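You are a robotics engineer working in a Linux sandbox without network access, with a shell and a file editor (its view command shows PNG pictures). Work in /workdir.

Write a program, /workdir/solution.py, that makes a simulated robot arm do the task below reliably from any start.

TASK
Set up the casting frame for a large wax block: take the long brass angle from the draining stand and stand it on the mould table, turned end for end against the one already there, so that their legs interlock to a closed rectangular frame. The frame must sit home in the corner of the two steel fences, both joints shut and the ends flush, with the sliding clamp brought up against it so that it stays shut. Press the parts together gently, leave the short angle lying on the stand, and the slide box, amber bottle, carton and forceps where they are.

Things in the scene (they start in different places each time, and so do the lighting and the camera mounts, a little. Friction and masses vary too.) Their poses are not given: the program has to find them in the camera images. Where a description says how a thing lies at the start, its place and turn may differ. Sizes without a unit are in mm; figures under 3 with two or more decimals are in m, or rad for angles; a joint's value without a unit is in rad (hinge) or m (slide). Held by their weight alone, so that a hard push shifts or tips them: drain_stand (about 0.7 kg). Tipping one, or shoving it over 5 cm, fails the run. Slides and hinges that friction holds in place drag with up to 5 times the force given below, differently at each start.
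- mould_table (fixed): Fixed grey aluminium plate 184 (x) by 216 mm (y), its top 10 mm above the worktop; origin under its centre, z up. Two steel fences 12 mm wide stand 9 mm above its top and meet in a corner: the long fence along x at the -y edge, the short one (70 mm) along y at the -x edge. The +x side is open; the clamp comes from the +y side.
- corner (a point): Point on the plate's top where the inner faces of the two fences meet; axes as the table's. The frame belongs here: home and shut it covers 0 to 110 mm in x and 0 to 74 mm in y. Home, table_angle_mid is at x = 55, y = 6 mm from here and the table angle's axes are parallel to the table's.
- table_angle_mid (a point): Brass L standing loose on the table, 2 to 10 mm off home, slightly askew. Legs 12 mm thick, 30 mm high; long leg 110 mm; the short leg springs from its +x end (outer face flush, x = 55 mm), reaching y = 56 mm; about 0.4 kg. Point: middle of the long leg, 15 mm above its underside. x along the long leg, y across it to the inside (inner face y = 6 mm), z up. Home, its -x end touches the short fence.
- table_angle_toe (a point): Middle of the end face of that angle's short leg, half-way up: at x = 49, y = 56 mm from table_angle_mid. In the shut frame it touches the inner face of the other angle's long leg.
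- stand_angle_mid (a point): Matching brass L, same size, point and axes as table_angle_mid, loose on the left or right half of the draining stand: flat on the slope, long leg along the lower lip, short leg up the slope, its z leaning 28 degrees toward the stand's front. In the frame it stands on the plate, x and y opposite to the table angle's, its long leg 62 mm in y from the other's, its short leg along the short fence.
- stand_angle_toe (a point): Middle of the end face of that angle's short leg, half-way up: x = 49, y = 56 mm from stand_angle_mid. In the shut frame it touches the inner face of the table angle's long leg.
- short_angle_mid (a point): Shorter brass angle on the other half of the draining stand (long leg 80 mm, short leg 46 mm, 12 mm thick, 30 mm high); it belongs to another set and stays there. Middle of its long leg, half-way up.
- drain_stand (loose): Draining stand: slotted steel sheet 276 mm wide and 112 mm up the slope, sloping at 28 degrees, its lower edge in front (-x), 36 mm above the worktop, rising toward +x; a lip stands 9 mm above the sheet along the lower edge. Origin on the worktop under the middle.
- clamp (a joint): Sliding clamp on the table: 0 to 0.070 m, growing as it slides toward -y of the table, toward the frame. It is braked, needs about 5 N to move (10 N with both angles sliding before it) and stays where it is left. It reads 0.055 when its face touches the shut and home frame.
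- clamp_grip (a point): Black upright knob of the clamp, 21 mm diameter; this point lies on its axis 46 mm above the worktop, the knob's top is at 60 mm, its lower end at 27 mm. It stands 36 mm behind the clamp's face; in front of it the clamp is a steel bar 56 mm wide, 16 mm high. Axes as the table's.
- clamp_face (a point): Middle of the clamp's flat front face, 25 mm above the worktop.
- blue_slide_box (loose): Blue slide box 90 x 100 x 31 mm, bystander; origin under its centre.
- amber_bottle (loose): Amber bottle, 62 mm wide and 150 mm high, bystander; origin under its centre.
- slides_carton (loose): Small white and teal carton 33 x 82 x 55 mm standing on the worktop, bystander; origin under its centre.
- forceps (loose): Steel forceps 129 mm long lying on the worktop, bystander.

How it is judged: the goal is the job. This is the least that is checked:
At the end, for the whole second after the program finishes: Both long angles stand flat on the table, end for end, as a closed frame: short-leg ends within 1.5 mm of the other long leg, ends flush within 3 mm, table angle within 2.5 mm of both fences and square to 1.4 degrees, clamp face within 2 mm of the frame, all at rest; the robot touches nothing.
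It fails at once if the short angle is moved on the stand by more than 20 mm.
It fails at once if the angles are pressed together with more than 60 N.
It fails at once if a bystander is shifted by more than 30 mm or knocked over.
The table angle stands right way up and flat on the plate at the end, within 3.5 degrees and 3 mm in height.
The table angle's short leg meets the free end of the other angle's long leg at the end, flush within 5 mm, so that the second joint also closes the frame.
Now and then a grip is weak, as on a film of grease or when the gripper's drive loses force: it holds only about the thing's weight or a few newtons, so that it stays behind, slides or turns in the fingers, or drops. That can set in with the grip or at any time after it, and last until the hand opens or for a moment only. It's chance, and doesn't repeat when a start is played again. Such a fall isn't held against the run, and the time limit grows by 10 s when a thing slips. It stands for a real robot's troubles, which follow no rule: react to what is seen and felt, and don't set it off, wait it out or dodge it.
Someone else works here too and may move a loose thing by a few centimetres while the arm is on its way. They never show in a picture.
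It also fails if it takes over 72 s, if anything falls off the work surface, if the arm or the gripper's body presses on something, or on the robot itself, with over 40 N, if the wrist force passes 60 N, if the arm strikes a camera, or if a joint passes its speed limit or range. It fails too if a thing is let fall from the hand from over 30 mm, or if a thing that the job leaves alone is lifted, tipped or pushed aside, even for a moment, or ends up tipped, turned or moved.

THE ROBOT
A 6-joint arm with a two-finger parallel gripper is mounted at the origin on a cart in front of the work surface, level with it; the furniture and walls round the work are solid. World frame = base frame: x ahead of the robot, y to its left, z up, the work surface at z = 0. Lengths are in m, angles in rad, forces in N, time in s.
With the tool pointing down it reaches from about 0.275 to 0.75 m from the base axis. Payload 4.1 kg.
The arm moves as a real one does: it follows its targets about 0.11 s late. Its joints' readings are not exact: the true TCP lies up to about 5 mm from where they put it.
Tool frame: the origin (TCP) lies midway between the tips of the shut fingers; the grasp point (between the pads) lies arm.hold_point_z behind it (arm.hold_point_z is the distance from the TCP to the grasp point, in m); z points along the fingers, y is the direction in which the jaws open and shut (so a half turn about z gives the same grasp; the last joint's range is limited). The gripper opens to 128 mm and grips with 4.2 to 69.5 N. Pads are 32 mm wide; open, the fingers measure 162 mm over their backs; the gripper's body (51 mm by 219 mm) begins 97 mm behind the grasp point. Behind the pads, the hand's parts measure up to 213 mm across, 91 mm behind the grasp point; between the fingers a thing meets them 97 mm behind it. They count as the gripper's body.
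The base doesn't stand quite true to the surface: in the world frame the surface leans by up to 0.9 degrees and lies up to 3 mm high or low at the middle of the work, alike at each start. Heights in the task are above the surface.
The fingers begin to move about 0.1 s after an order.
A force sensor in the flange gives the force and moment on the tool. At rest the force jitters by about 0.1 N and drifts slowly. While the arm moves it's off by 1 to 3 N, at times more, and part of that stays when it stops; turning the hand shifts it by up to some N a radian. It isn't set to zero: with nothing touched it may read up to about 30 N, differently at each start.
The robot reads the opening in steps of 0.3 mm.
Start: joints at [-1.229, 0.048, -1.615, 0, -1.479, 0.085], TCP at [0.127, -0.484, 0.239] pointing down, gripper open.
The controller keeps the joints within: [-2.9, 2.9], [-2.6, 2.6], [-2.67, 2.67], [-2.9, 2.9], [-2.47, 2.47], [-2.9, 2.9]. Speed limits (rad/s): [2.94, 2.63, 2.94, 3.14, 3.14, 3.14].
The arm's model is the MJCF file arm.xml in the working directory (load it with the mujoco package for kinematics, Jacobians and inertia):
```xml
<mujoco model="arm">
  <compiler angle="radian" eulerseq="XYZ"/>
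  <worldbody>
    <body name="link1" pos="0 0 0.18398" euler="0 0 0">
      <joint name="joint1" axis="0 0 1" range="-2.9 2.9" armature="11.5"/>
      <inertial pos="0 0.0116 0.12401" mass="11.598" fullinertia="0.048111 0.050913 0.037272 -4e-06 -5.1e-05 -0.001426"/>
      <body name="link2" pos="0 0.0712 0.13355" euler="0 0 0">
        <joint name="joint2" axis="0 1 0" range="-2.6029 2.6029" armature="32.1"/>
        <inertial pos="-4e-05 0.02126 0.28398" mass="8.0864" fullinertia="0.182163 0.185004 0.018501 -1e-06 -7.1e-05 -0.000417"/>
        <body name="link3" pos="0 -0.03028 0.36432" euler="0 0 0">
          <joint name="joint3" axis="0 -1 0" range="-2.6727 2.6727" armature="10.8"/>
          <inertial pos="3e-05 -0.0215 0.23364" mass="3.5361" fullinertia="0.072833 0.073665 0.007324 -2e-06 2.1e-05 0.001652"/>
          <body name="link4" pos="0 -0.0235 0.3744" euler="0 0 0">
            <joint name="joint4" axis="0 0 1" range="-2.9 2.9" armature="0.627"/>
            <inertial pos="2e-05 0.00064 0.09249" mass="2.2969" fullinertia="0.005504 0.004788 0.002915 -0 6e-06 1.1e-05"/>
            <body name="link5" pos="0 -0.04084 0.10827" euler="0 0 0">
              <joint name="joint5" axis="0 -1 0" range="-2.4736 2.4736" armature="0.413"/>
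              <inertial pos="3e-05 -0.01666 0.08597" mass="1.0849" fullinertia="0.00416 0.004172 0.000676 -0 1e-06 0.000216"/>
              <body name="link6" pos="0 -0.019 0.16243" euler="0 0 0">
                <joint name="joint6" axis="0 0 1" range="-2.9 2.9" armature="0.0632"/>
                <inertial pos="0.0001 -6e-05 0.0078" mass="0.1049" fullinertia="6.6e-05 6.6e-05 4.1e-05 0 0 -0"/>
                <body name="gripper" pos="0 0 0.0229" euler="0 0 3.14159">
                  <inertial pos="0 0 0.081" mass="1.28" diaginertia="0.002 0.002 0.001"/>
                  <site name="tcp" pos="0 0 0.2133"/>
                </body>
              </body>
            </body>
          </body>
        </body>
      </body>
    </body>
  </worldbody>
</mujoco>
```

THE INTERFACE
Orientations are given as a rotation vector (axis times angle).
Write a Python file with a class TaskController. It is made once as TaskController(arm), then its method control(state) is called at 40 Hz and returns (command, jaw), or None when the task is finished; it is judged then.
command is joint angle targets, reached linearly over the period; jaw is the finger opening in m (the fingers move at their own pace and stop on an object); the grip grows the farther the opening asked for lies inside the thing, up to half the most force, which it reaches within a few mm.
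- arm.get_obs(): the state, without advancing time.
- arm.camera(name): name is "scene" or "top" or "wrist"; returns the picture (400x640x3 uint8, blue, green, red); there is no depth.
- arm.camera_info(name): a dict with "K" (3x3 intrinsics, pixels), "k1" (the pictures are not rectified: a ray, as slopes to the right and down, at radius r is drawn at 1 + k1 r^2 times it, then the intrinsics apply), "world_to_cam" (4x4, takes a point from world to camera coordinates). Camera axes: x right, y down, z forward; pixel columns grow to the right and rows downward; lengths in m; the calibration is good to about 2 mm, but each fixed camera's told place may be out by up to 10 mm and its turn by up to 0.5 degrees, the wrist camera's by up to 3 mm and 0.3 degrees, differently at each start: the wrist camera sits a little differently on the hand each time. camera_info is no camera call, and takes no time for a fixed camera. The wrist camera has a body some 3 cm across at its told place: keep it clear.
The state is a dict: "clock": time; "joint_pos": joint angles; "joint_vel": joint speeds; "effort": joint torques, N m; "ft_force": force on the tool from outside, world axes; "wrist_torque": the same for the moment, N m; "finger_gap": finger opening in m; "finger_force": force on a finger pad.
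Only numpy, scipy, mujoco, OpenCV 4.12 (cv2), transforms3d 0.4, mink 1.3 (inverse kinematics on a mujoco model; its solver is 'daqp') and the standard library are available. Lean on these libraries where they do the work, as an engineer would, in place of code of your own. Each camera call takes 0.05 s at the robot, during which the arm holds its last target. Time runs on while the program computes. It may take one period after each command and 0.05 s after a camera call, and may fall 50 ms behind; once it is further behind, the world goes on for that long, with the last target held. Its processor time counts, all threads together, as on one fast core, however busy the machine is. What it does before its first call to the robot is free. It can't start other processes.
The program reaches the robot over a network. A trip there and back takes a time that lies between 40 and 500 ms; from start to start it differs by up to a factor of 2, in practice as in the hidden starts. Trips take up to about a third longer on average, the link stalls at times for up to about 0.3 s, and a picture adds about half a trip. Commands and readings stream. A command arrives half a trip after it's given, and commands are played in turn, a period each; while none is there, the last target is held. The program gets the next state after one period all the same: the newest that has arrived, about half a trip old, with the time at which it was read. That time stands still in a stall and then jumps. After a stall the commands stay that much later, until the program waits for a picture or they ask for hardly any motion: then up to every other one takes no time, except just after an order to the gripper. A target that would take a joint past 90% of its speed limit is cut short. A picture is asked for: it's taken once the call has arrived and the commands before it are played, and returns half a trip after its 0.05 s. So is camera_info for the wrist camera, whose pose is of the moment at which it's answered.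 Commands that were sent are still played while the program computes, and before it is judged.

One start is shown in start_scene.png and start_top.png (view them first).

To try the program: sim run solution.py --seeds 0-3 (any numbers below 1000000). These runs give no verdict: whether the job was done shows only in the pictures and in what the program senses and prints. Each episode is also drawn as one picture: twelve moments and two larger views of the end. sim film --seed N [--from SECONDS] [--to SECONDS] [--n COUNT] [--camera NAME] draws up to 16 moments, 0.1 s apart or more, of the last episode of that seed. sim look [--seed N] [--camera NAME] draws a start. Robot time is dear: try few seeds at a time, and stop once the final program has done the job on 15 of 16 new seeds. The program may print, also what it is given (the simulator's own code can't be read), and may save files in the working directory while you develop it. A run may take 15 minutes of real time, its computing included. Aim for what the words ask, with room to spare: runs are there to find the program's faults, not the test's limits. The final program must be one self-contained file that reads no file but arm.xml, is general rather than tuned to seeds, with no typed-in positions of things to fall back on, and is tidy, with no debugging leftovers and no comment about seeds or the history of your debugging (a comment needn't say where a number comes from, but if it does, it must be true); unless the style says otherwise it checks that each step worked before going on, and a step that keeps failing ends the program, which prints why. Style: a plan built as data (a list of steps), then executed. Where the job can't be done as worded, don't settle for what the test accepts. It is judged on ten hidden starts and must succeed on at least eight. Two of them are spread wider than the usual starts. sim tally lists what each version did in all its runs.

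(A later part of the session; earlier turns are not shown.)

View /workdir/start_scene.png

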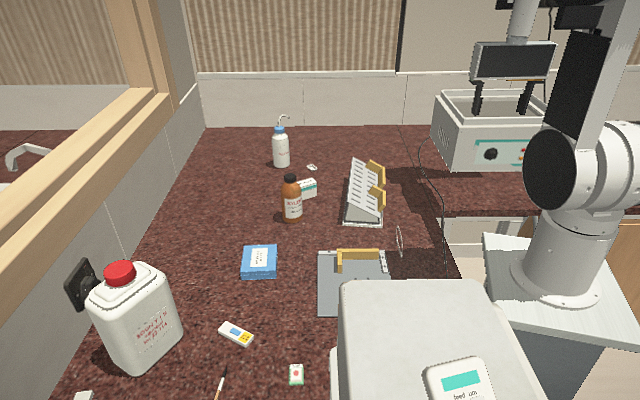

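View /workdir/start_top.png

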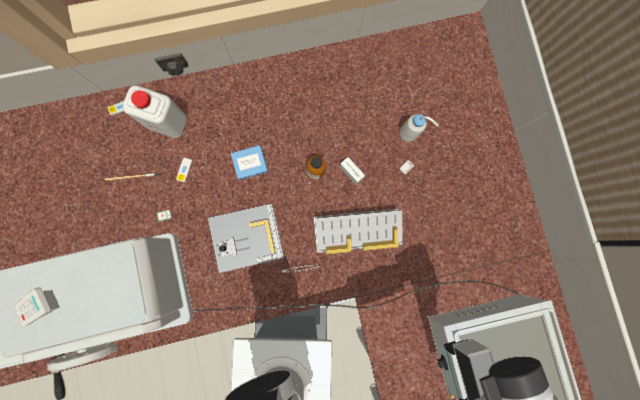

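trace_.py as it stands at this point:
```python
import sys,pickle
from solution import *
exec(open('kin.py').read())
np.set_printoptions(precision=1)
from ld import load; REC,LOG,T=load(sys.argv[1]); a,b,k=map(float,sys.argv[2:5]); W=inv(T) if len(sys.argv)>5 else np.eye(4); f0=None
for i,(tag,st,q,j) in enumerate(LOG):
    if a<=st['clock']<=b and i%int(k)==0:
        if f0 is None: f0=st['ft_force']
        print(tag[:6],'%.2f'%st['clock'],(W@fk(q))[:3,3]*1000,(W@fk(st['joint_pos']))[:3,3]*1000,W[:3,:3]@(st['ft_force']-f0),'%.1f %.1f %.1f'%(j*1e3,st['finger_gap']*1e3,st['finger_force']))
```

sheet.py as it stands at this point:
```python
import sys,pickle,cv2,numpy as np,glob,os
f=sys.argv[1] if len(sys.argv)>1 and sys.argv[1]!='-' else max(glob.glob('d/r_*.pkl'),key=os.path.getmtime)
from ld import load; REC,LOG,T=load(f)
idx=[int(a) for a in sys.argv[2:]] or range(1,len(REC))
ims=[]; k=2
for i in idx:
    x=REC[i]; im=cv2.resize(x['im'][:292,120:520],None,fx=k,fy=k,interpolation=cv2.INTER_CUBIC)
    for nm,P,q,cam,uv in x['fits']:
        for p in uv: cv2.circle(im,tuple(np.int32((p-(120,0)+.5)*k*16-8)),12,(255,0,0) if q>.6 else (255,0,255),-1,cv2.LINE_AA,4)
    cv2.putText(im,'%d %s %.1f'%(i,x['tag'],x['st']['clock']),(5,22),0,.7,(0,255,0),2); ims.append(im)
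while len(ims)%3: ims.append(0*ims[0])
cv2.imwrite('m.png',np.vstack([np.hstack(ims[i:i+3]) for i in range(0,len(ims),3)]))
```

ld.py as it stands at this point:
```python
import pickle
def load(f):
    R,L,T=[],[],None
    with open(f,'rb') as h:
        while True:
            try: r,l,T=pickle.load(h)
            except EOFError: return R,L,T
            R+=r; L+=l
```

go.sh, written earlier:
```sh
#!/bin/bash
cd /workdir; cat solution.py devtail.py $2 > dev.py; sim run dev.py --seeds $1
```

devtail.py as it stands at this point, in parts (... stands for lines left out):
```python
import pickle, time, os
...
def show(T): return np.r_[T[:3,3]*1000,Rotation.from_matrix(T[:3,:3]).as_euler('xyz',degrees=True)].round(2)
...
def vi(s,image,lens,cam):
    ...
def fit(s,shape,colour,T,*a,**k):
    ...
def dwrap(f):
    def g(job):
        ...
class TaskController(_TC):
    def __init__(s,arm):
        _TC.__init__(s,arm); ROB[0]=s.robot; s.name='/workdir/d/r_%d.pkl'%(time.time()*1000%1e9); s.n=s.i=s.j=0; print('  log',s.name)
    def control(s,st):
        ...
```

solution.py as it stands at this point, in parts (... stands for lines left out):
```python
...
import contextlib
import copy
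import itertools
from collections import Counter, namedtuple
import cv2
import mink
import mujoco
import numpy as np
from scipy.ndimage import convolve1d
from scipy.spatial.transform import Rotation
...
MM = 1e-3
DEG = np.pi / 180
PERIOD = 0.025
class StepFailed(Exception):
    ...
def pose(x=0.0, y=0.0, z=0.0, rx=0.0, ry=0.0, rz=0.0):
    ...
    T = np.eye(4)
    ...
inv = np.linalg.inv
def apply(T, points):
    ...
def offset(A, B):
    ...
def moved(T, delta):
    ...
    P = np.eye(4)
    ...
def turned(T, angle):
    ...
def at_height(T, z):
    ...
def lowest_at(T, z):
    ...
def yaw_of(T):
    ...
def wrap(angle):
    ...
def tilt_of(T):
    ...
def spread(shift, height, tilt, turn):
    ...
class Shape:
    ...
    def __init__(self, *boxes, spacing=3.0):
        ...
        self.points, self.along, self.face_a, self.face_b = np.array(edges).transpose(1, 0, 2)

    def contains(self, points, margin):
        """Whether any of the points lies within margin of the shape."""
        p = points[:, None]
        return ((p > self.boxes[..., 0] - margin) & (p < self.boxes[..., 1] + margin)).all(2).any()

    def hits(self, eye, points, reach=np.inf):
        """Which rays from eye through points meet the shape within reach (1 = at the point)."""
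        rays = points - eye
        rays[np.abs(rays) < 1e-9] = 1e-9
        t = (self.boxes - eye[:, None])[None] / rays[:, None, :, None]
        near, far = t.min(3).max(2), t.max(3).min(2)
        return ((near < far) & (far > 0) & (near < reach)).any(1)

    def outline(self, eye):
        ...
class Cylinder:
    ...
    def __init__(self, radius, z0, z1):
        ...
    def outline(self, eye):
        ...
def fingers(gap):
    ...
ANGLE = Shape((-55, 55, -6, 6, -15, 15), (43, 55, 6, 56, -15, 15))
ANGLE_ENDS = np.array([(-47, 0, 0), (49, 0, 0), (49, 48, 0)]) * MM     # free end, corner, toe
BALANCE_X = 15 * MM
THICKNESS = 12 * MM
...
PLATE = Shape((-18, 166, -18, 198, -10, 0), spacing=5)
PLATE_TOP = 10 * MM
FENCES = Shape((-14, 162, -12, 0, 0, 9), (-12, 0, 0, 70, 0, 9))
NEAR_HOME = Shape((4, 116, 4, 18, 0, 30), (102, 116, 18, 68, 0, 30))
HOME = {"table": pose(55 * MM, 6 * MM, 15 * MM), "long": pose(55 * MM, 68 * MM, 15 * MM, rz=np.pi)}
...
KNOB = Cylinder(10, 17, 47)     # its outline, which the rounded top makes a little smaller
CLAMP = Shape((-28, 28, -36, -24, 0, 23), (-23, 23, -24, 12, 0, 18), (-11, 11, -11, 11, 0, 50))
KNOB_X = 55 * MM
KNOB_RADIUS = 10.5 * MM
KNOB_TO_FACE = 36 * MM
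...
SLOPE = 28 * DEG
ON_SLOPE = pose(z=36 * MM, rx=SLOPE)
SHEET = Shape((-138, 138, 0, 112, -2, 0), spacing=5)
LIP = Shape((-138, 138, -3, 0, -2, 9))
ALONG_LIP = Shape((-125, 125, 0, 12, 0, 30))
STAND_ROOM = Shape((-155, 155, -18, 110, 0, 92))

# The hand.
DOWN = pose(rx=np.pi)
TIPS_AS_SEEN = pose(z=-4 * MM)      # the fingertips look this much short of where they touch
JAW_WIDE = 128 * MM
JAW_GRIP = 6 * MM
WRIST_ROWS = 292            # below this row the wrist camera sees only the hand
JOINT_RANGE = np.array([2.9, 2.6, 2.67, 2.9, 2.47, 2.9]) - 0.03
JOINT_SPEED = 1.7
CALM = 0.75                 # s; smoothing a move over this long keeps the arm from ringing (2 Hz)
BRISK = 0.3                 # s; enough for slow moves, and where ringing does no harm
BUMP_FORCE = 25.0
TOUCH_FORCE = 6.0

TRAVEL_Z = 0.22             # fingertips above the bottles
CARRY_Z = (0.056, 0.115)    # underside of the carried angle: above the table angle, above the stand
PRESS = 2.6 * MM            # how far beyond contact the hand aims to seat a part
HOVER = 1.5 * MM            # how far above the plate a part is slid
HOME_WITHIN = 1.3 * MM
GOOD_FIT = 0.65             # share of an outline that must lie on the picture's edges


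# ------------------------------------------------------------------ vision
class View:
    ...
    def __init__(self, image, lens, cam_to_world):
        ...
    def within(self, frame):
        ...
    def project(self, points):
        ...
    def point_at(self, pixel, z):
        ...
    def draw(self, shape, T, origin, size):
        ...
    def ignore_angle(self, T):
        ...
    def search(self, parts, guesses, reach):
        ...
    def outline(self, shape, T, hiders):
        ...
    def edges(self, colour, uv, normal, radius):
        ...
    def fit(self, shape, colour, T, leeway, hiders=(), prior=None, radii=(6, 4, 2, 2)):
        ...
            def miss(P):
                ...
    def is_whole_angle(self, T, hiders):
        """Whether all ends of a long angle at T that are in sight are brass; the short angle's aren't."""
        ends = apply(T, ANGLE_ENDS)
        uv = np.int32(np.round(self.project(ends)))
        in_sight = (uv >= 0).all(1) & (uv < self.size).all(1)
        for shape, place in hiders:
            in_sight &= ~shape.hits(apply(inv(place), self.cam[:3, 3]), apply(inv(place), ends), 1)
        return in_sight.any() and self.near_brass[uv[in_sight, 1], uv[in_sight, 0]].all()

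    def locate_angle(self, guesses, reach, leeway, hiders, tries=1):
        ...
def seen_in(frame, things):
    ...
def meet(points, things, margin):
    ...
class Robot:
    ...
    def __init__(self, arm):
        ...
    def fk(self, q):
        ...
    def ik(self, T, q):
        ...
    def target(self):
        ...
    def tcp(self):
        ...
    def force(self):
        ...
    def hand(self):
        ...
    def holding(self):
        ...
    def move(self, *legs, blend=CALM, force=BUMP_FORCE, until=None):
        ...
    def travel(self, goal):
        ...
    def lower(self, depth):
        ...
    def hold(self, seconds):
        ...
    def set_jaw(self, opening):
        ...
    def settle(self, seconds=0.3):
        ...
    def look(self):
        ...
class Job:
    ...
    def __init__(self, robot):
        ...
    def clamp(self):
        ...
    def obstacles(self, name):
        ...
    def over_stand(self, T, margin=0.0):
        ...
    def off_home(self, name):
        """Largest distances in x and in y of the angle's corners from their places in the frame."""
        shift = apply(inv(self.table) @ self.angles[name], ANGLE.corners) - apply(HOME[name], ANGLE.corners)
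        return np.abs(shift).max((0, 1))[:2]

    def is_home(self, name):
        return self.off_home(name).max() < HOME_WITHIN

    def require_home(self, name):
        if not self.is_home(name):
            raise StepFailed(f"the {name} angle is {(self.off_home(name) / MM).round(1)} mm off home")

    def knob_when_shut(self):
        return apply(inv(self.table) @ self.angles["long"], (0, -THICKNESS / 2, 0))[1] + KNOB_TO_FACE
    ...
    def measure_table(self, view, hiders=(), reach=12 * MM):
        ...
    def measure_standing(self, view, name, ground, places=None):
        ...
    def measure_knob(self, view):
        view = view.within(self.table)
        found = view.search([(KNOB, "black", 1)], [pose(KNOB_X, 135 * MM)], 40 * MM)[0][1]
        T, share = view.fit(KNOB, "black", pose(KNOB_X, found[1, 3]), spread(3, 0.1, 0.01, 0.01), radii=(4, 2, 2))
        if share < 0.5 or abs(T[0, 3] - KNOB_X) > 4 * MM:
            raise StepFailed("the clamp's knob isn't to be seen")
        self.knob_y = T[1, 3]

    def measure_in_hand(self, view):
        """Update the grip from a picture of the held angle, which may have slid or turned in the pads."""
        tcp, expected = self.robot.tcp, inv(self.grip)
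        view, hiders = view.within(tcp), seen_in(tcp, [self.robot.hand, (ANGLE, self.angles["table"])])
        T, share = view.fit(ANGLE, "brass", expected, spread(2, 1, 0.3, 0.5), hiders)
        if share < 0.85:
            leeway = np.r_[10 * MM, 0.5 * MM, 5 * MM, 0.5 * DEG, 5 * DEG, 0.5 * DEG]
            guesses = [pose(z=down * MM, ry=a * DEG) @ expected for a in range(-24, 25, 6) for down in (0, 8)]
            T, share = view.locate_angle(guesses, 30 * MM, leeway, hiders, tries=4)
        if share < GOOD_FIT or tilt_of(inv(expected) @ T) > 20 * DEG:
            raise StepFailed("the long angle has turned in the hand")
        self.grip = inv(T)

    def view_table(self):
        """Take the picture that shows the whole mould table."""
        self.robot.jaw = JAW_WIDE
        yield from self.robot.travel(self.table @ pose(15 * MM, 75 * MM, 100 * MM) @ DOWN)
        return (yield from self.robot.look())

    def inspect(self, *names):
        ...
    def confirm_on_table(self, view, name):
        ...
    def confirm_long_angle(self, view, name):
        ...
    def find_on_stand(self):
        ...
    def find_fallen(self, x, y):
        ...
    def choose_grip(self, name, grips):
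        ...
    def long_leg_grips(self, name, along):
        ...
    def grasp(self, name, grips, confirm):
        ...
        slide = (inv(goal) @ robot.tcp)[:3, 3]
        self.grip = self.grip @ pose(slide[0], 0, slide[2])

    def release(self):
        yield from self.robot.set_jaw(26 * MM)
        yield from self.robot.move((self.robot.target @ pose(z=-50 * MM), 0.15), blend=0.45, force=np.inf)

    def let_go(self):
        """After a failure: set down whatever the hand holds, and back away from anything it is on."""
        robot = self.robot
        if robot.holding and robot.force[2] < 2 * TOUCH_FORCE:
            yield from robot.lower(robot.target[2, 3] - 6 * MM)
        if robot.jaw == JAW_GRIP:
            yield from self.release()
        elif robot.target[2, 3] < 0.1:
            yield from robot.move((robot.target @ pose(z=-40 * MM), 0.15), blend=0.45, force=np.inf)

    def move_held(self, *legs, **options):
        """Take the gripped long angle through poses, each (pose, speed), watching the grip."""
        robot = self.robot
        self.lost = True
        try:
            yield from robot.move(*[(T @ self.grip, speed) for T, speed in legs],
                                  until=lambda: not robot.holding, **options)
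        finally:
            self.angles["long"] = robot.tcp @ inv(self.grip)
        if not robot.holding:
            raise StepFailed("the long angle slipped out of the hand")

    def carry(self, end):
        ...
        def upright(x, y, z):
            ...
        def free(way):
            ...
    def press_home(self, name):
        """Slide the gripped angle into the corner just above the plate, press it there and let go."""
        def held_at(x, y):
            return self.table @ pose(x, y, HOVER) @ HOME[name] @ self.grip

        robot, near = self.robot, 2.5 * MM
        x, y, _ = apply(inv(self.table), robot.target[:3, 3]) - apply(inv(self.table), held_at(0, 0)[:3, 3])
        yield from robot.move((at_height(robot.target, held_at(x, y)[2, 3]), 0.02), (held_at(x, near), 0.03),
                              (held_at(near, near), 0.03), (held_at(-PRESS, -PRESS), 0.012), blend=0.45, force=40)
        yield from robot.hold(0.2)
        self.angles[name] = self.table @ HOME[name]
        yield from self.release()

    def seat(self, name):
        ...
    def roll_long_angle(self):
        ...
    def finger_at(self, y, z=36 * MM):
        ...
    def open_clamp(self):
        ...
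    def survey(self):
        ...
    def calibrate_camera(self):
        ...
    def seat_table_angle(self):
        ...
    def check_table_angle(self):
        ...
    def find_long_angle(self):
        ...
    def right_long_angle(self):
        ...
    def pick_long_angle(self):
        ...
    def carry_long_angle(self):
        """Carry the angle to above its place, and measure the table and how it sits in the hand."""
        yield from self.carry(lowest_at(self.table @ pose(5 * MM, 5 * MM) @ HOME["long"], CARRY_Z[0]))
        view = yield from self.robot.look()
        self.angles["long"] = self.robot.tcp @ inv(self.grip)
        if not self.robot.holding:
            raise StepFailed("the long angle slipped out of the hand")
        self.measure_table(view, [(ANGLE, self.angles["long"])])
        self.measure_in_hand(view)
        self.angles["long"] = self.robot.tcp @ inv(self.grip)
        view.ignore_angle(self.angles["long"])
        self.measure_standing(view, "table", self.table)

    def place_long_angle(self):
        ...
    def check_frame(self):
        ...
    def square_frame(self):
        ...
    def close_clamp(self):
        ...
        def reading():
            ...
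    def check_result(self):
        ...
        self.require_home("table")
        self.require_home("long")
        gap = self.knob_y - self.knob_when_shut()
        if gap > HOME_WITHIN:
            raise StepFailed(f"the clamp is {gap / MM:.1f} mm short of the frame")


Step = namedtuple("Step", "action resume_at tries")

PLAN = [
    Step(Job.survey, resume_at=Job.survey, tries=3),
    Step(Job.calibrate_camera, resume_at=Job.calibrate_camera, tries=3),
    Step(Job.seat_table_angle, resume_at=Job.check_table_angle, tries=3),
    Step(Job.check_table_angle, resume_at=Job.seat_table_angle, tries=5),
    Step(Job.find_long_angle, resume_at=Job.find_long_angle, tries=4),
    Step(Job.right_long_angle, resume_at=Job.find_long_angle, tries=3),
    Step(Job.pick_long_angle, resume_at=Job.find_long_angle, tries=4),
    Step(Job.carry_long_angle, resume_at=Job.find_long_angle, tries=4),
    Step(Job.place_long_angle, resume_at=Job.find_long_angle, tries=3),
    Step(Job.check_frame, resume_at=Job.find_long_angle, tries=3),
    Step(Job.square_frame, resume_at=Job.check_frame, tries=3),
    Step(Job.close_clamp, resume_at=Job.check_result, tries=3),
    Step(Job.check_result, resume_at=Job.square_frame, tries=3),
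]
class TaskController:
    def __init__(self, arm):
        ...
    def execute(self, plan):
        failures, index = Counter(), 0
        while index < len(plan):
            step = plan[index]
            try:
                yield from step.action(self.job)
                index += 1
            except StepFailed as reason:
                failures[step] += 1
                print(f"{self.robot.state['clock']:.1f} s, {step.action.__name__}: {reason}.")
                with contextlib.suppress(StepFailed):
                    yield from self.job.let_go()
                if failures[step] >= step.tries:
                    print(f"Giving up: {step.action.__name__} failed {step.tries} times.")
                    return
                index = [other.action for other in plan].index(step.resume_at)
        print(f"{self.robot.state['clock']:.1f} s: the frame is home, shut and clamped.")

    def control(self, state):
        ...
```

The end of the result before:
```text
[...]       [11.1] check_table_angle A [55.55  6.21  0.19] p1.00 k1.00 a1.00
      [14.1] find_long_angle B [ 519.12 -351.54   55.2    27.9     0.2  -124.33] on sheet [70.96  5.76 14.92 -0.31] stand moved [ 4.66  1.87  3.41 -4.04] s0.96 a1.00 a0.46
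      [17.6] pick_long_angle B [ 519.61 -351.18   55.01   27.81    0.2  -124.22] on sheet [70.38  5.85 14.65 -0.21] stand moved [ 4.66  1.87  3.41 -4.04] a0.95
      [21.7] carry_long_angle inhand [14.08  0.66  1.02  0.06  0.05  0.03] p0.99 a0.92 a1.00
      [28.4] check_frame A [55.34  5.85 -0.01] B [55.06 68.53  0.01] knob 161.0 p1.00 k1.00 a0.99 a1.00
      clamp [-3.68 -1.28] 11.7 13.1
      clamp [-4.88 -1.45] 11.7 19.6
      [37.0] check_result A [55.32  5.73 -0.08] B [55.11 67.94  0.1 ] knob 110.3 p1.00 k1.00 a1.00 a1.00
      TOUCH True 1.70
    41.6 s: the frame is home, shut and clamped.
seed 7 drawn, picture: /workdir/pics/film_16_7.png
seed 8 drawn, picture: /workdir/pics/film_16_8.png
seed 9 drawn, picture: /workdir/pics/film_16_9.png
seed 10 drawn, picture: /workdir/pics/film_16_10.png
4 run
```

```bash
cd /workdir; sed -i "s/r_%d.pkl'%(time.time()\*1000%1e9)/r_%d.pkl'%(time.time_ns()%10**11)/" devtail.py; python trace_.py d/r_225330901.pkl 16.8 26 5 t; python sheet.py d/r_225330901.pkl 4 5 6 7 8 9
```

View /workdir/m.png

```text
pick_l 16.83 [ -76.4 -240.3   40.6] [ -76.2 -240.4   41.2] [0. 0. 0.] 6.0 34.0 0.0
pick_l 16.95 [ -76.4 -240.3   40.6] [ -76.2 -240.4   41.1] [-0.3  0.3  0. ] 6.0 33.3 0.0
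carry_ 17.08 [ -76.4 -240.3   40.6] [ -76.3 -240.4   40.9] [0.3 0.  0.6] 6.0 12.0 2.0
carry_ 17.37 [ -76.4 -240.3   43. ] [ -76.2 -240.4   40.9] [-3.   1.6  5. ] 6.0 11.8 34.8
carry_ 17.48 [ -76.4 -240.4   50.6] [ -76.2 -240.4   40.9] [-1.2  0.6  1.8] 6.0 11.8 34.8
carry_ 17.61 [ -76.5 -240.5   59.1] [ -77.5 -239.9   42.1] [ 1.6 -1.3 -4. ] 6.0 11.8 34.7
carry_ 17.74 [ -76.5 -240.5   62.5] [ -78.  -239.6   50.5] [-0.   0.  -4.1] 6.0 11.8 34.7
carry_ 17.87 [ -76.6 -240.4   62.7] [ -75.6 -241.3   62.4] [ 0.8  0.5 -4.2] 6.0 11.8 34.7
carry_ 17.99 [ -78.2 -239.1   62.6] [ -74.9 -241.7   66.1] [ 0.6  0.4 -2.9] 6.0 11.8 34.7
carry_ 18.12 [ -82.9 -235.3   62.1] [ -76.8 -240.5   63.3] [-0.5 -0.5 -4.3] 6.0 11.8 34.7
carry_ 18.23 [ -91.8 -228.    61.3] [ -80.8 -238.    60.3] [-0.4  0.3 -3.9] 6.0 11.8 34.7
carry_ 18.37 [-104.3 -217.1   60.1] [ -86.3 -233.6   60.3] [-0.  -0.3 -3.5] 6.0 11.8 34.7
carry_ 18.49 [-116.3 -202.6   58.8] [ -95.3 -226.    60.4] [-0.3 -0.1 -3.8] 6.0 11.8 34.7
carry_ 18.62 [-123.5 -185.4   57.8] [-106.7 -215.3   60.5] [-0.2  0.1 -3.8] 6.0 11.8 34.7
carry_ 18.74 [-122.7 -166.4   57.1] [-116.9 -201.7   59.8] [ 0.8 -1.1 -2.1] 6.0 11.8 34.7
carry_ 18.87 [-114.3 -145.9   57. ] [-122.6 -185.2   58.1] [-0.1  1.7 -2.2] 6.0 11.8 34.7
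carry_ 18.99 [-100.4 -124.3   57.1] [-121.1 -166.2   56.3] [-0.8  0.2 -3.1] 6.0 11.8 34.7
carry_ 19.12 [ -84.1 -102.2   57.3] [-112.5 -145.    55.7] [-0.7 -0.8 -3.4] 6.0 11.8 34.7
carry_ 19.25 [-67.7 -80.1  57.6] [ -97.4 -121.3   56.3] [-1.1 -1.  -4. ] 6.0 11.8 34.7
carry_ 19.35 [-51.3 -58.1  57.9] [ -84.4 -103.2   57. ] [ 0.6  1.4 -1.8] 6.0 11.8 34.7
carry_ 19.50 [-34.9 -36.   58.2] [-64.6 -76.3  57.7] [ 1.9  1.  -3.3] 6.0 11.8 34.7
carry_ 19.62 [-18.5 -13.9  58.4] [-48.1 -54.1  57.9] [-2.   0.4 -2.9] 6.0 11.8 34.7
carry_ 19.73 [-2.1  8.1 58.7] [-33.9 -34.8  58. ] [ 0.9  1.1 -2. ] 6.0 11.8 34.7
carry_ 19.87 [13.4 29.  59. ] [-16.4 -11.1  58.2] [ 0.9  1.7 -2.3] 6.0 11.8 34.7
carry_ 19.99 [26.6 46.7 59.2] [-0.1 10.9 58.5] [ 0.5  1.3 -2.6] 6.0 11.8 34.7
carry_ 20.12 [36.3 59.8 59.3] [15.4 31.7 58.6] [ 3.2  1.  -3.5] 6.0 11.8 34.7
carry_ 20.23 [42.1 67.6 59.4] [27.6 48.1 58.5] [ 3.7  0.  -2.9] 6.0 11.8 34.7
carry_ 20.36 [44.7 71.1 59.5] [37.3 61.1 58.4] [ 1.9  2.1 -3.4] 6.0 11.8 34.7
carry_ 20.48 [45.2 71.8 59.5] [42.6 68.3 58.3] [ 3.5 -0.6 -3. ] 6.0 11.8 34.7
carry_ 20.61 [45.2 71.8 59.5] [44.8 71.3 58.7] [ 2.9  0.3 -3.1] 6.0 11.8 34.7
carry_ 20.74 [45.2 71.8 59.5] [44.8 71.5 59. ] [ 2.4  0.2 -2.9] 6.0 11.8 34.7
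place_ 21.26 [45.2 71.8 59.5] [45.1 71.7 59.5] [ 2.3 -0.1 -3. ] 6.0 11.8 34.7
place_ 21.38 [45.1 71.7 59.8] [45.2 71.8 59.6] [ 2.2 -0.3 -3.2] 6.0 11.8 34.7
place_ 21.52 [44.9 71.6 60.3] [45.8 71.8 59.6] [ 2.   0.1 -3.5] 6.0 11.8 34.7
place_ 21.63 [44.6 71.5 60.9] [45.6 71.8 59.5] [ 1.6  0.3 -3.4] 6.0 11.8 34.7
place_ 21.76 [44.3 71.3 60.7] [45.1 71.8 59.9] [ 1.6 -0.  -3.2] 6.0 11.8 34.7
place_ 21.88 [44.  71.1 58.5] [43.9 71.9 61.1] [ 2.   0.7 -3.4] 6.0 11.8 34.7
place_ 22.01 [43.7 70.9 53.9] [44.5 71.6 61.7] [ 2.7  0.4 -1.7] 6.0 11.8 34.7
place_ 22.14 [43.6 70.9 47.5] [43.5 71.4 59.4] [ 2.   0.3 -2.5] 6.0 11.8 34.7
place_ 22.26 [43.6 70.8 41.1] [42.9 71.3 55.1] [ 1.1  0.8 -2.9] 6.0 11.8 34.7
place_ 22.38 [43.6 70.8 36. ] [43.4 71.  48.7] [ 1.8  0.9 -1.2] 6.0 11.8 34.7
place_ 22.51 [43.6 70.8 33.2] [43.7 70.7 40.6] [ 1.8  0.7 -3.2] 6.0 11.8 34.7
place_ 22.62 [43.6 70.8 32.2] [43.4 70.7 34.9] [ 1.5 -0.2 -2.5] 6.0 11.8 34.7
place_ 22.76 [43.6 70.8 32. ] [43.3 70.7 32.1] [ 1.9 -0.3 -2.4] 6.0 11.8 34.7
place_ 22.88 [43.6 70.8 31.7] [43.6 70.8 31.8] [ 2.2 -0.1 -2.2] 6.0 11.8 34.7
place_ 23.01 [43.6 70.8 30.7] [43.7 70.8 31.9] [ 1.5 -0.1 -2.3] 6.0 11.8 34.7
place_ 23.13 [43.6 70.8 29.6] [43.9 70.8 31.7] [ 1.3 -0.5 -2.1] 6.0 11.8 34.7
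place_ 23.27 [43.6 70.9 28.5] [44.1 70.8 31.3] [ 1.9  0.  -2.2] 6.0 11.8 34.7
place_ 23.38 [43.6 70.9 27.3] [43.9 70.8 30. ] [ 2.2  0.4 -2.9] 6.0 11.8 34.7
place_ 23.49 [43.6 70.9 26.2] [43.7 70.8 28.6] [ 2.2  0.2 -2.1] 6.0 11.8 34.7
place_ 23.63 [43.6 70.9 25.1] [43.5 70.9 27. ] [ 1.8 -0.3 -2.8] 6.0 11.8 34.7
place_ 23.76 [43.6 70.9 24. ] [43.6 70.9 26.1] [ 1.9  0.  -2.8] 6.0 11.8 34.7
place_ 23.88 [43.6 70.9 22.8] [43.7 70.9 25. ] [ 1.7  0.2 -2.2] 6.0 11.8 34.7
place_ 24.01 [43.6 70.9 21.9] [43.7 70.9 23.8] [ 2.4 -0.5 -2.6] 6.0 11.8 34.7
place_ 24.12 [43.6 70.9 21.6] [43.6 70.9 22.8] [ 1.6 -0.4 -2.9] 6.0 11.8 34.7
place_ 24.27 [43.6 70.9 21.6] [43.5 70.9 21.7] [ 2.4  0.1 -2.6] 6.0 11.8 34.7
place_ 24.38 [43.4 70.5 21.6] [43.5 71.  21.4] [ 2.2 -0.1 -2.5] 6.0 11.8 34.7
place_ 24.50 [42.6 69.6 21.6] [43.5 70.9 21.4] [ 2.5  0.  -2.8] 6.0 11.8 34.7
place_ 24.62 [41.5 68.5 21.6] [43.2 70.3 21.2] [ 2.   0.2 -2.8] 6.0 11.8 34.7
place_ 24.76 [40.3 67.4 21.6] [42.1 69.3 20.9] [ 2.5  0.1 -2.2] 6.0 11.8 34.7
place_ 24.88 [39.2 66.4 21.6] [41.  68.3 21.2] [ 1.9  1.1 -3. ] 6.0 11.8 34.7
place_ 25.00 [38.2 65.4 21.6] [40.2 67.9 21.6] [ 2.3  5.7 -2.9] 6.0 11.8 34.8
place_ 25.13 [37.4 64.6 21.6] [39.4 67.6 21.7] [ 3.3 11.2 -2.3] 6.0 11.8 34.8
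place_ 25.27 [37.1 64.3 21.6] [38.6 67.5 21.7] [ 4.1 14.5 -2.6] 6.0 11.8 34.8
place_ 25.38 [37.  64.2 21.6] [38.5 67.4 21.9] [ 6.1 17.2 -2.2] 6.0 11.8 34.8
place_ 25.50 [37.  64.2 21.6] [38.5 67.4 22. ] [ 6.6 17.2 -2.5] 6.0 11.8 34.8
place_ 25.64 [37.  64.2 21.6] [38.5 67.4 22. ] [ 6.6 17.4 -2.9] 26.0 11.8 34.8
place_ 25.77 [37.  64.2 21.6] [38.5 67.4 22. ] [ 6.5 17.2 -2.6] 26.0 11.8 34.8
place_ 25.88 [37.  64.2 21.6] [38.3 65.4 22.2] [ 1.5 -0.3  0.6] 26.0 20.2 0.0
```

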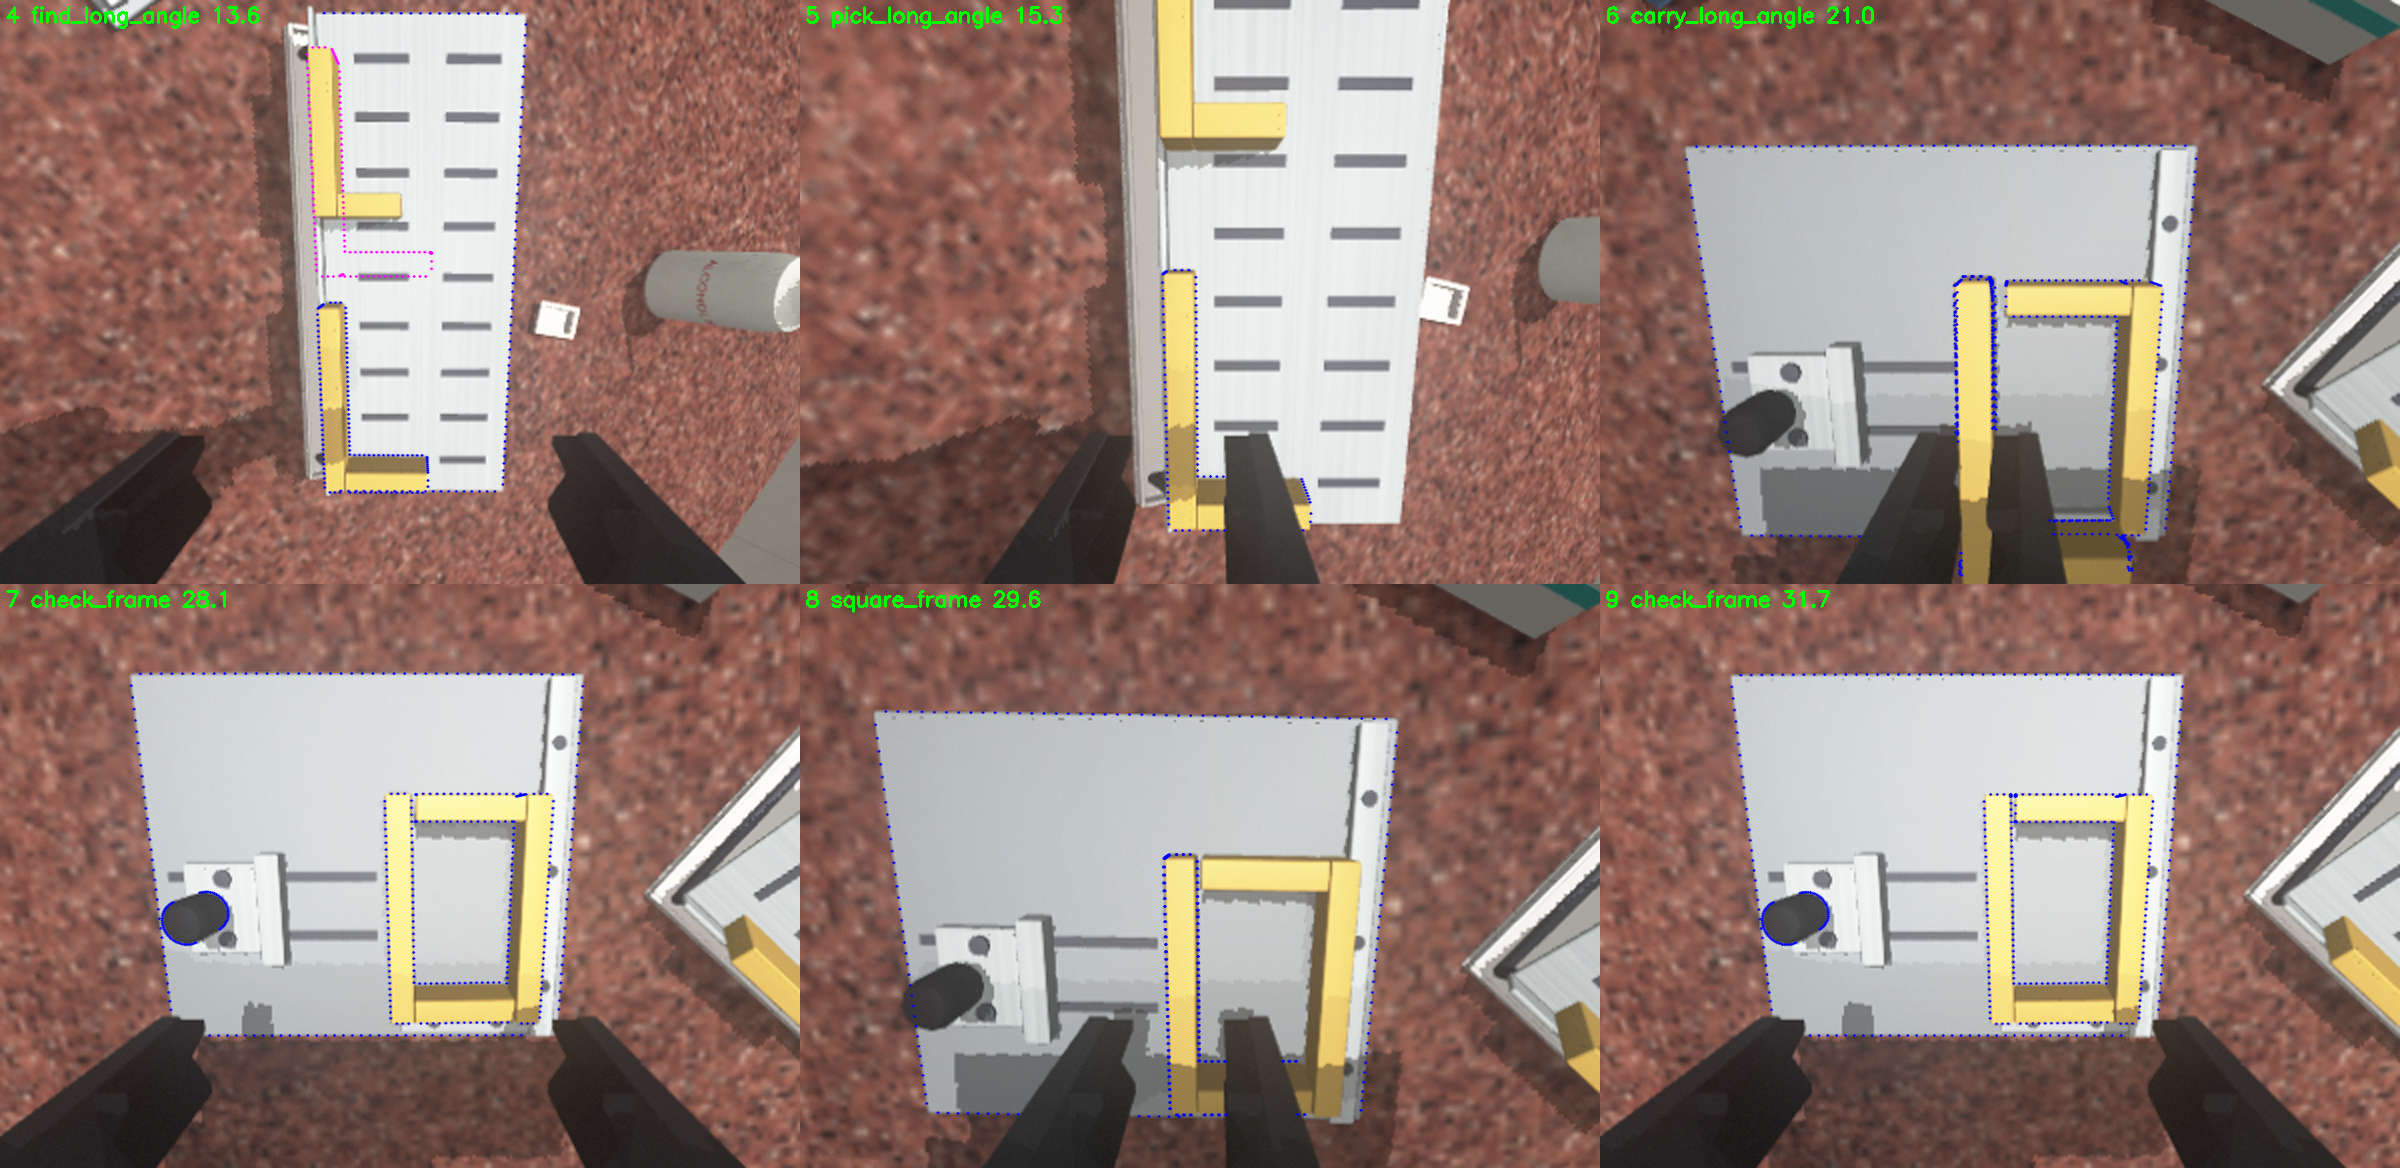

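```bash
cd /workdir; cat > t10.py <<'E'
from solution import *
from ld import load
np.set_printoptions(precision=2,suppress=True,linewidth=170)
def show(T): return np.r_[T[:3,3]*1000,Rotation.from_matrix(T[:3,:3]).as_euler('xyz',degrees=True)].round(2)
REC,LOG,T=load('d/r_225330901.pkl')
x=REC[6]; f=x['fits'][1]; v=View(x['im'],x['lens'],f[3]); print(show(pose(rx=np.pi)@f[1]@pose(rz=np.pi)),f[2])
p,uv,n,w=v.outline(ANGLE,f[1],[(fingers(.0118),np.eye(4))]); d,c=v.edges('brass',uv,n,3)
k=6; im=cv2.resize(x['im'],None,fx=k,fy=k,interpolation=cv2.INTER_CUBIC)
for a,b,cc,dd in zip(uv,n,c,d): cv2.circle(im,tuple(np.int32((a+.5)*k)),2,(255,0,0) if cc and abs(dd)<1 else (0,0,255) if cc else (0,255,0),-1)
x=REC[8]; v=View(x['im'],x['lens'],f[3])
for r in range(236,268,3): print(r,x['im'][r,360],x['im'][r,345],x['im'][r,310])
m=cv2.resize(np.uint8(v.mask['brass']*255),None,fx=k,fy=k,interpolation=0)
cv2.imwrite('m.png',np.hstack([im[130*k:,270*k:410*k],cv2.cvtColor(m[130*k:,270*k:410*k],cv2.COLOR_GRAY2BGR)]))
E
python t10.py
```

View /workdir/m.png

```text
[14.    0.31  1.06  0.07  0.05 -0.02] 0.7488040281726965
236 [63 66 72] [47 52 59] [112 204 236]
239 [52 57 62] [46 52 56] [104 184 222]
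242 [52 57 63] [43 49 54] [ 77 130 157]
245 [50 56 60] [40 48 53] [ 73 127 154]
248 [51 54 60] [43 48 52] [ 75 129 154]
251 [49 53 58] [40 44 49] [ 72 126 154]
254 [48 53 58] [40 44 49] [ 73 126 153]
257 [47 51 55] [48 49 54] [ 71 127 151]
260 [44 47 53] [48 50 54] [ 70 125 151]
263 [47 49 54] [45 46 51] [ 72 127 152]
266 [43 47 51] [38 40 44] [79 80 90]
```

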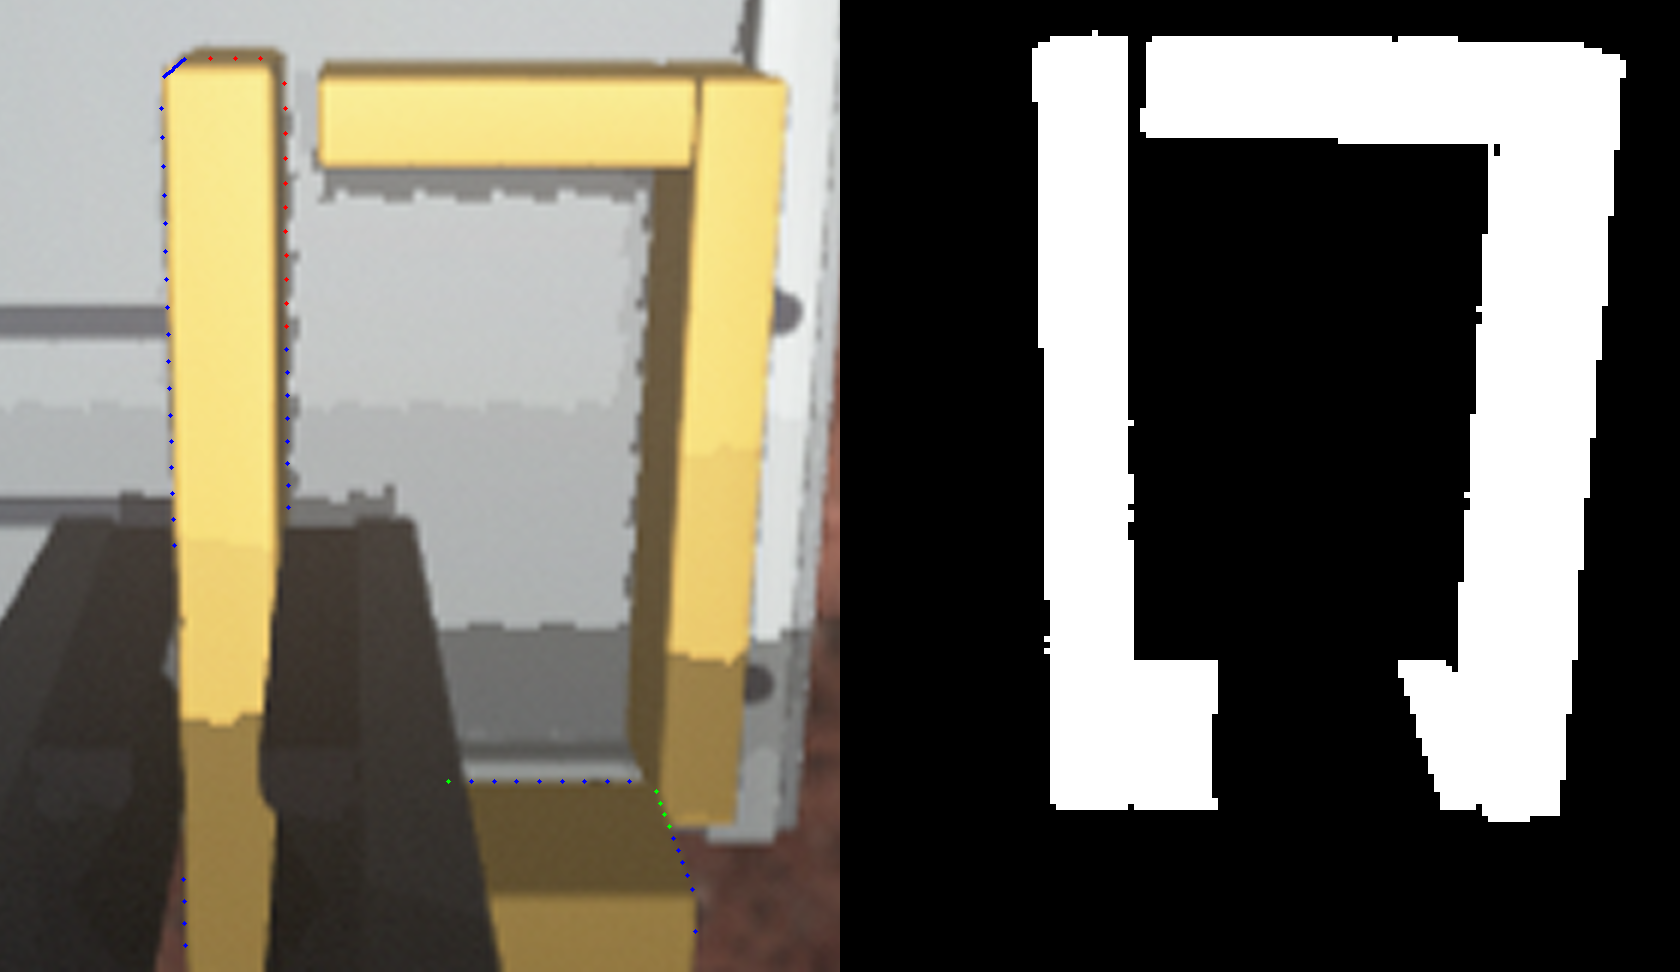

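```bash
cd /workdir; python - <<'E'
s=open('solution.py').read()
def rep(a,b,n=1):
    global s
    assert s.count(a)==n,(a,s.count(a)); s=s.replace(a,b)
def cut(a,b,new=''):
    global s
    i=s.index(a); j=s.index(b,i); s=s[:i]+new+s[j:]
rep("def hits(self, eye, points, reach=np.inf):","def hits(self, eye, points, reach=np.inf, margin=0.0):")
rep("t = (self.boxes - eye[:, None])","t = (self.boxes + (-margin, margin) - eye[:, None])")
rep("apply(inv(place), ends), 1)","apply(inv(place), ends), 1, 3 * MM)")
rep("TIPS_AS_SEEN = pose(z=-4 * MM)      # the fingertips look this much","TIPS_AS_SEEN = pose(z=-5 * MM)      # the fingertips look about this much")
rep("PRESS = 2.6 * MM            # how far beyond contact the hand aims to seat a part","PRESS = (3.2 * MM, 2.2 * MM)    # how far beyond contact, in x and y, the hand aims to seat a part")
rep("held_at(-PRESS, -PRESS)","held_at(-PRESS[0], -PRESS[1])")
rep("(held_at(x, near), 0.03),","(held_at(max(x, near), near), 0.03),")
cut("    def measure_in_hand(self, view):","    def view_table",'''    def measure_in_hand(self, view):
        """Refine the grip from a picture of the held angle, and check that it hasn't slid in the pads."""
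        tcp, expected = self.robot.tcp, inv(self.grip)
        hiders = seen_in(tcp, [self.robot.hand, (ANGLE, self.angles["table"])])
        T, share = view.within(tcp).fit(ANGLE, "brass", expected, spread(2, 1, 0.3, 0.5), hiders)
        if share < 0.55 or np.linalg.norm(offset(expected, T)[:3]) > 4 * MM:
            raise StepFailed("the long angle has slid in the hand")
        self.grip = inv(T)

''')
cut("    def let_go(self):","    def move_held",'''    def let_go(self):
        """After a failure: set down whatever the hand holds, and back away from anything it is on."""
        robot = self.robot
        if robot.holding and robot.force[2] < 2 * TOUCH_FORCE:
            yield from robot.lower(robot.target[2, 3] - 6 * MM)
        if robot.jaw == JAW_GRIP:
            yield from self.release()
        elif robot.target[2, 3] < 0.1:
            yield from robot.move((robot.target @ pose(z=-40 * MM), 0.15), blend=0.45, force=np.inf)

''')
rep("self.table @ pose(5 * MM, 5 * MM) @ HOME[\"long\"], CARRY_Z[0]","self.table @ pose(14 * MM, 7 * MM) @ HOME[\"long\"], CARRY_Z[0]")
rep('''    def require_home(self, name):''','''    def long_angle_delivered(self):
        """Whether the long angle stands on the plate where it can be slid home."""
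        T = inv(self.table) @ self.angles["long"]
        x, y, z = offset(HOME["long"], T)[:3] / MM
        return (self.robot.jaw != JAW_GRIP and -3 < x < 65 and -3 < y < 45 and abs(z) < 4
                and tilt_of(T) < 4 * DEG and abs(yaw_of(inv(HOME["long"]) @ T)) < 10 * DEG)

    def require_home(self, name):''')
rep('''Step = namedtuple("Step", "action resume_at tries")''','''# action: the step. resume_at: where to go on if it fails. tries: how often it may fail.
# unless: a condition under which it isn't needed.
Step = namedtuple("Step", "action resume_at tries unless", defaults=[None])''')
for n in ('pick','carry','place'):
    import re
    s=re.sub(r'(Step\(Job\.%s_long_angle, resume_at=Job\.find_long_angle, tries=\d)\)'%n,r'\1, unless=Job.long_angle_delivered)',s)
rep('''                yield from step.action(self.job)
''','''                if not (step.unless and step.unless(self.job)):
                    yield from step.action(self.job)
''')
open('solution.py','w').write(s)
E
./go.sh 8,9,11,12 touch.py
```

```text
seed 8: ran (50.46 s, 0.61 s of it while the program computed)
  peaks (forces smoothed over 0.04 s; joint_speed as a share of its limit): {'wrist_N': 18.94, 'joint_speed': 0.56}
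  printed:
      log /workdir/d/r_94191594089.pkl
      [3.6] calibrate_camera fingers [ 0.48 -1.91 -5.35  0.03] table [593.82  -7.99  10.18  -0.45   0.23   9.25] A [64.58  9.46 -0.39] knob 164.7 f0.66 p1.00 k1.00 a1.00
      [11.4] check_table_angle A [55.25  6.14  0.23] p1.00 k1.00 a1.00
      [14.2] find_long_angle B [ 483.95 -336.24   50.89   27.96    0.1  -108.35] on sheet [65.51  4.01 15.   -0.13] stand moved [ 3.09  4.54 -0.18  1.77] s1.00 a0.87 a0.52
      [18.0] pick_long_angle B [ 484.08 -337.26   50.85   27.9     0.1  -108.25] on sheet [66.44  4.39 14.76 -0.03] stand moved [ 3.09  4.54 -0.18  1.77] a0.90
      [22.6] carry_long_angle inhand [13.98  0.48  1.05 -0.07  0.02 -0.1 ] p0.96 a0.86 a1.00
      [29.2] check_frame A [55.35  5.86  0.22] B [56.09 68.85  0.47] knob 164.7 p0.99 k1.00 a1.00 a0.93
    Seating the long angle again, [1.6 1.3] mm off home.
      clamp [-2.38 -0.13] 6.3 13.4
      [44.3] check_result A [55.22  5.97  0.06] B [54.96 68.28  0.14] knob 110.8 p0.99 k1.00 a0.99 a0.86
      TOUCH True 2.52
    48.9 s: the frame is home, shut and clamped.
seed 9: ran (43.34 s, 0.54 s of it while the program computed)
  peaks (forces smoothed over 0.04 s; joint_speed as a share of its limit): {'wrist_N': 20.54, 'joint_speed': 0.51}
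  printed:
      log /workdir/d/r_94106191281.pkl
      [3.4] calibrate_camera fingers [ 1.12  0.57 -3.96  0.  ] table [576.41 -62.59  11.34  -0.21   0.02   9.01] A [63.16 11.53  1.97] knob 165.7 f0.69 p1.00 k1.00 a1.00
      [11.1] check_table_angle A [54.95  6.16  0.08] p1.00 k1.00 a0.99
      [13.5] find_long_angle B [ 544.97 -297.36   57.08   28.05    0.12 -120.25] on sheet [69.56  5.84 14.89 -0.15] stand moved [ 9.46 -7.52  5.26 -0.11] s1.00 a1.00 a0.52
      [17.2] pick_long_angle B [ 545.05 -297.45   56.66   27.98    0.12 -120.16] on sheet [69.6   5.74 14.47 -0.08] stand moved [ 9.46 -7.52  5.26 -0.11] a1.00
      [21.0] carry_long_angle inhand [13.91  0.36  0.97  0.09  0.04 -0.06] p0.97 a0.76 a1.00
      [27.7] check_frame A [55.28  5.73  0.11] B [54.84 68.07 -0.07] knob 165.5 p1.00 k1.00 a0.98 a1.00
      clamp [-3.56 -0.59] 11.9 15.1
      clamp [-4.76 -0.68] 11.9 19.1
      [36.7] check_result A [55.1   5.61  0.04] B [55.01 67.8   0.03] knob 110.0 p1.00 k1.00 a0.99 a0.86
      TOUCH True -0.48
    41.9 s: the frame is home, shut and clamped.
seed 11: ran (42.45 s, 0.59 s of it while the program computed)
  peaks (forces smoothed over 0.04 s; joint_speed as a share of its limit): {'wrist_N': 23.51, 'joint_speed': 0.55}
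  printed:
      log /workdir/d/r_94807460965.pkl
      [3.5] calibrate_camera fingers [-1.18  0.19 -3.52 -0.  ] table [498.15  68.14  10.64  -0.72   0.   -16.79] A [59.19 11.39 -1.58] knob 154.4 f0.63 p1.00 k1.00 a1.00
      [11.1] check_table_angle A [55.42  5.97  0.23] p1.00 k1.00 a1.00
      [14.2] find_long_angle B [ 578.26 -149.73   55.44   28.01   -0.07 -100.72] on sheet [-65.3    6.01  14.92   0.01] stand moved [ 1.35 12.88  3.52 -0.73] s0.78 a0.98 a0.65
      [18.2] pick_long_angle B [ 577.92 -149.42   55.09   27.93   -0.06 -100.92] on sheet [-65.54   5.5   14.8   -0.17] stand moved [ 1.35 12.88  3.52 -0.73] a0.99
      [22.1] carry_long_angle inhand [14.51  0.2   0.88  0.13  0.04 -0.03] p1.00 a0.93 a1.00
      [28.7] check_frame A [55.42  5.64  0.04] B [54.92 68.01 -0.11] knob 154.3 p1.00 k1.00 a1.00 a1.00
      clamp [-3.62 -0.34] 12.1 18.6
      [36.3] check_result A [55.45  5.76 -0.01] B [55.02 67.95 -0.06] knob 110.4 p1.00 k1.00 a1.00 a1.00
      TOUCH True 1.71
    41.0 s: the frame is home, shut and clamped.
seed 12: ran (7.83 s, 0.45 s of it while the program computed)
  peaks (forces smoothed over 0.04 s; joint_speed as a share of its limit): {'wrist_N': 3.02, 'joint_speed': 0.5}
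  printed:
      log /workdir/d/r_94886082570.pkl
      [3.8] calibrate_camera fingers [ 1.91 -1.2  -5.43  0.01] table [508.37 209.69  10.    -0.38  -0.02 -11.67] A [60. 11.  0.] knob 154.9 f0.69 p1.00 k1.00 a1.00 a1.00 a1.00
    3.8 s, calibrate_camera: there is no angle on the mould table.
      [5.1] calibrate_camera fingers [ 0.01 -0.05 -4.94 -0.02] table [508.52 209.57  10.77  -0.59   0.02 -11.66] A [60. 11. -0.] knob 154.7 f0.67 p1.00 k1.00 a1.00 a1.00 a1.00
    5.1 s, calibrate_camera: there is no angle on the mould table.
      [6.4] calibrate_camera fingers [ 0.01 -0.03 -5.02 -0.01] table [508.28 209.6   10.22  -0.33   0.01 -11.8 ] A [60. 11.  0.] knob 154.9 f0.67 p1.00 k1.00 a0.99 a0.99 a0.99
    6.4 s, calibrate_camera: there is no angle on the mould table.
    Giving up: calibrate_camera failed 3 times.
seed 8 drawn, picture: /workdir/pics/film_20_8.png
seed 9 drawn, picture: /workdir/pics/film_20_9.png
seed 11 drawn, picture: /workdir/pics/film_20_11.png
seed 12 drawn, picture: /workdir/pics/film_20_12.png
4 run
```

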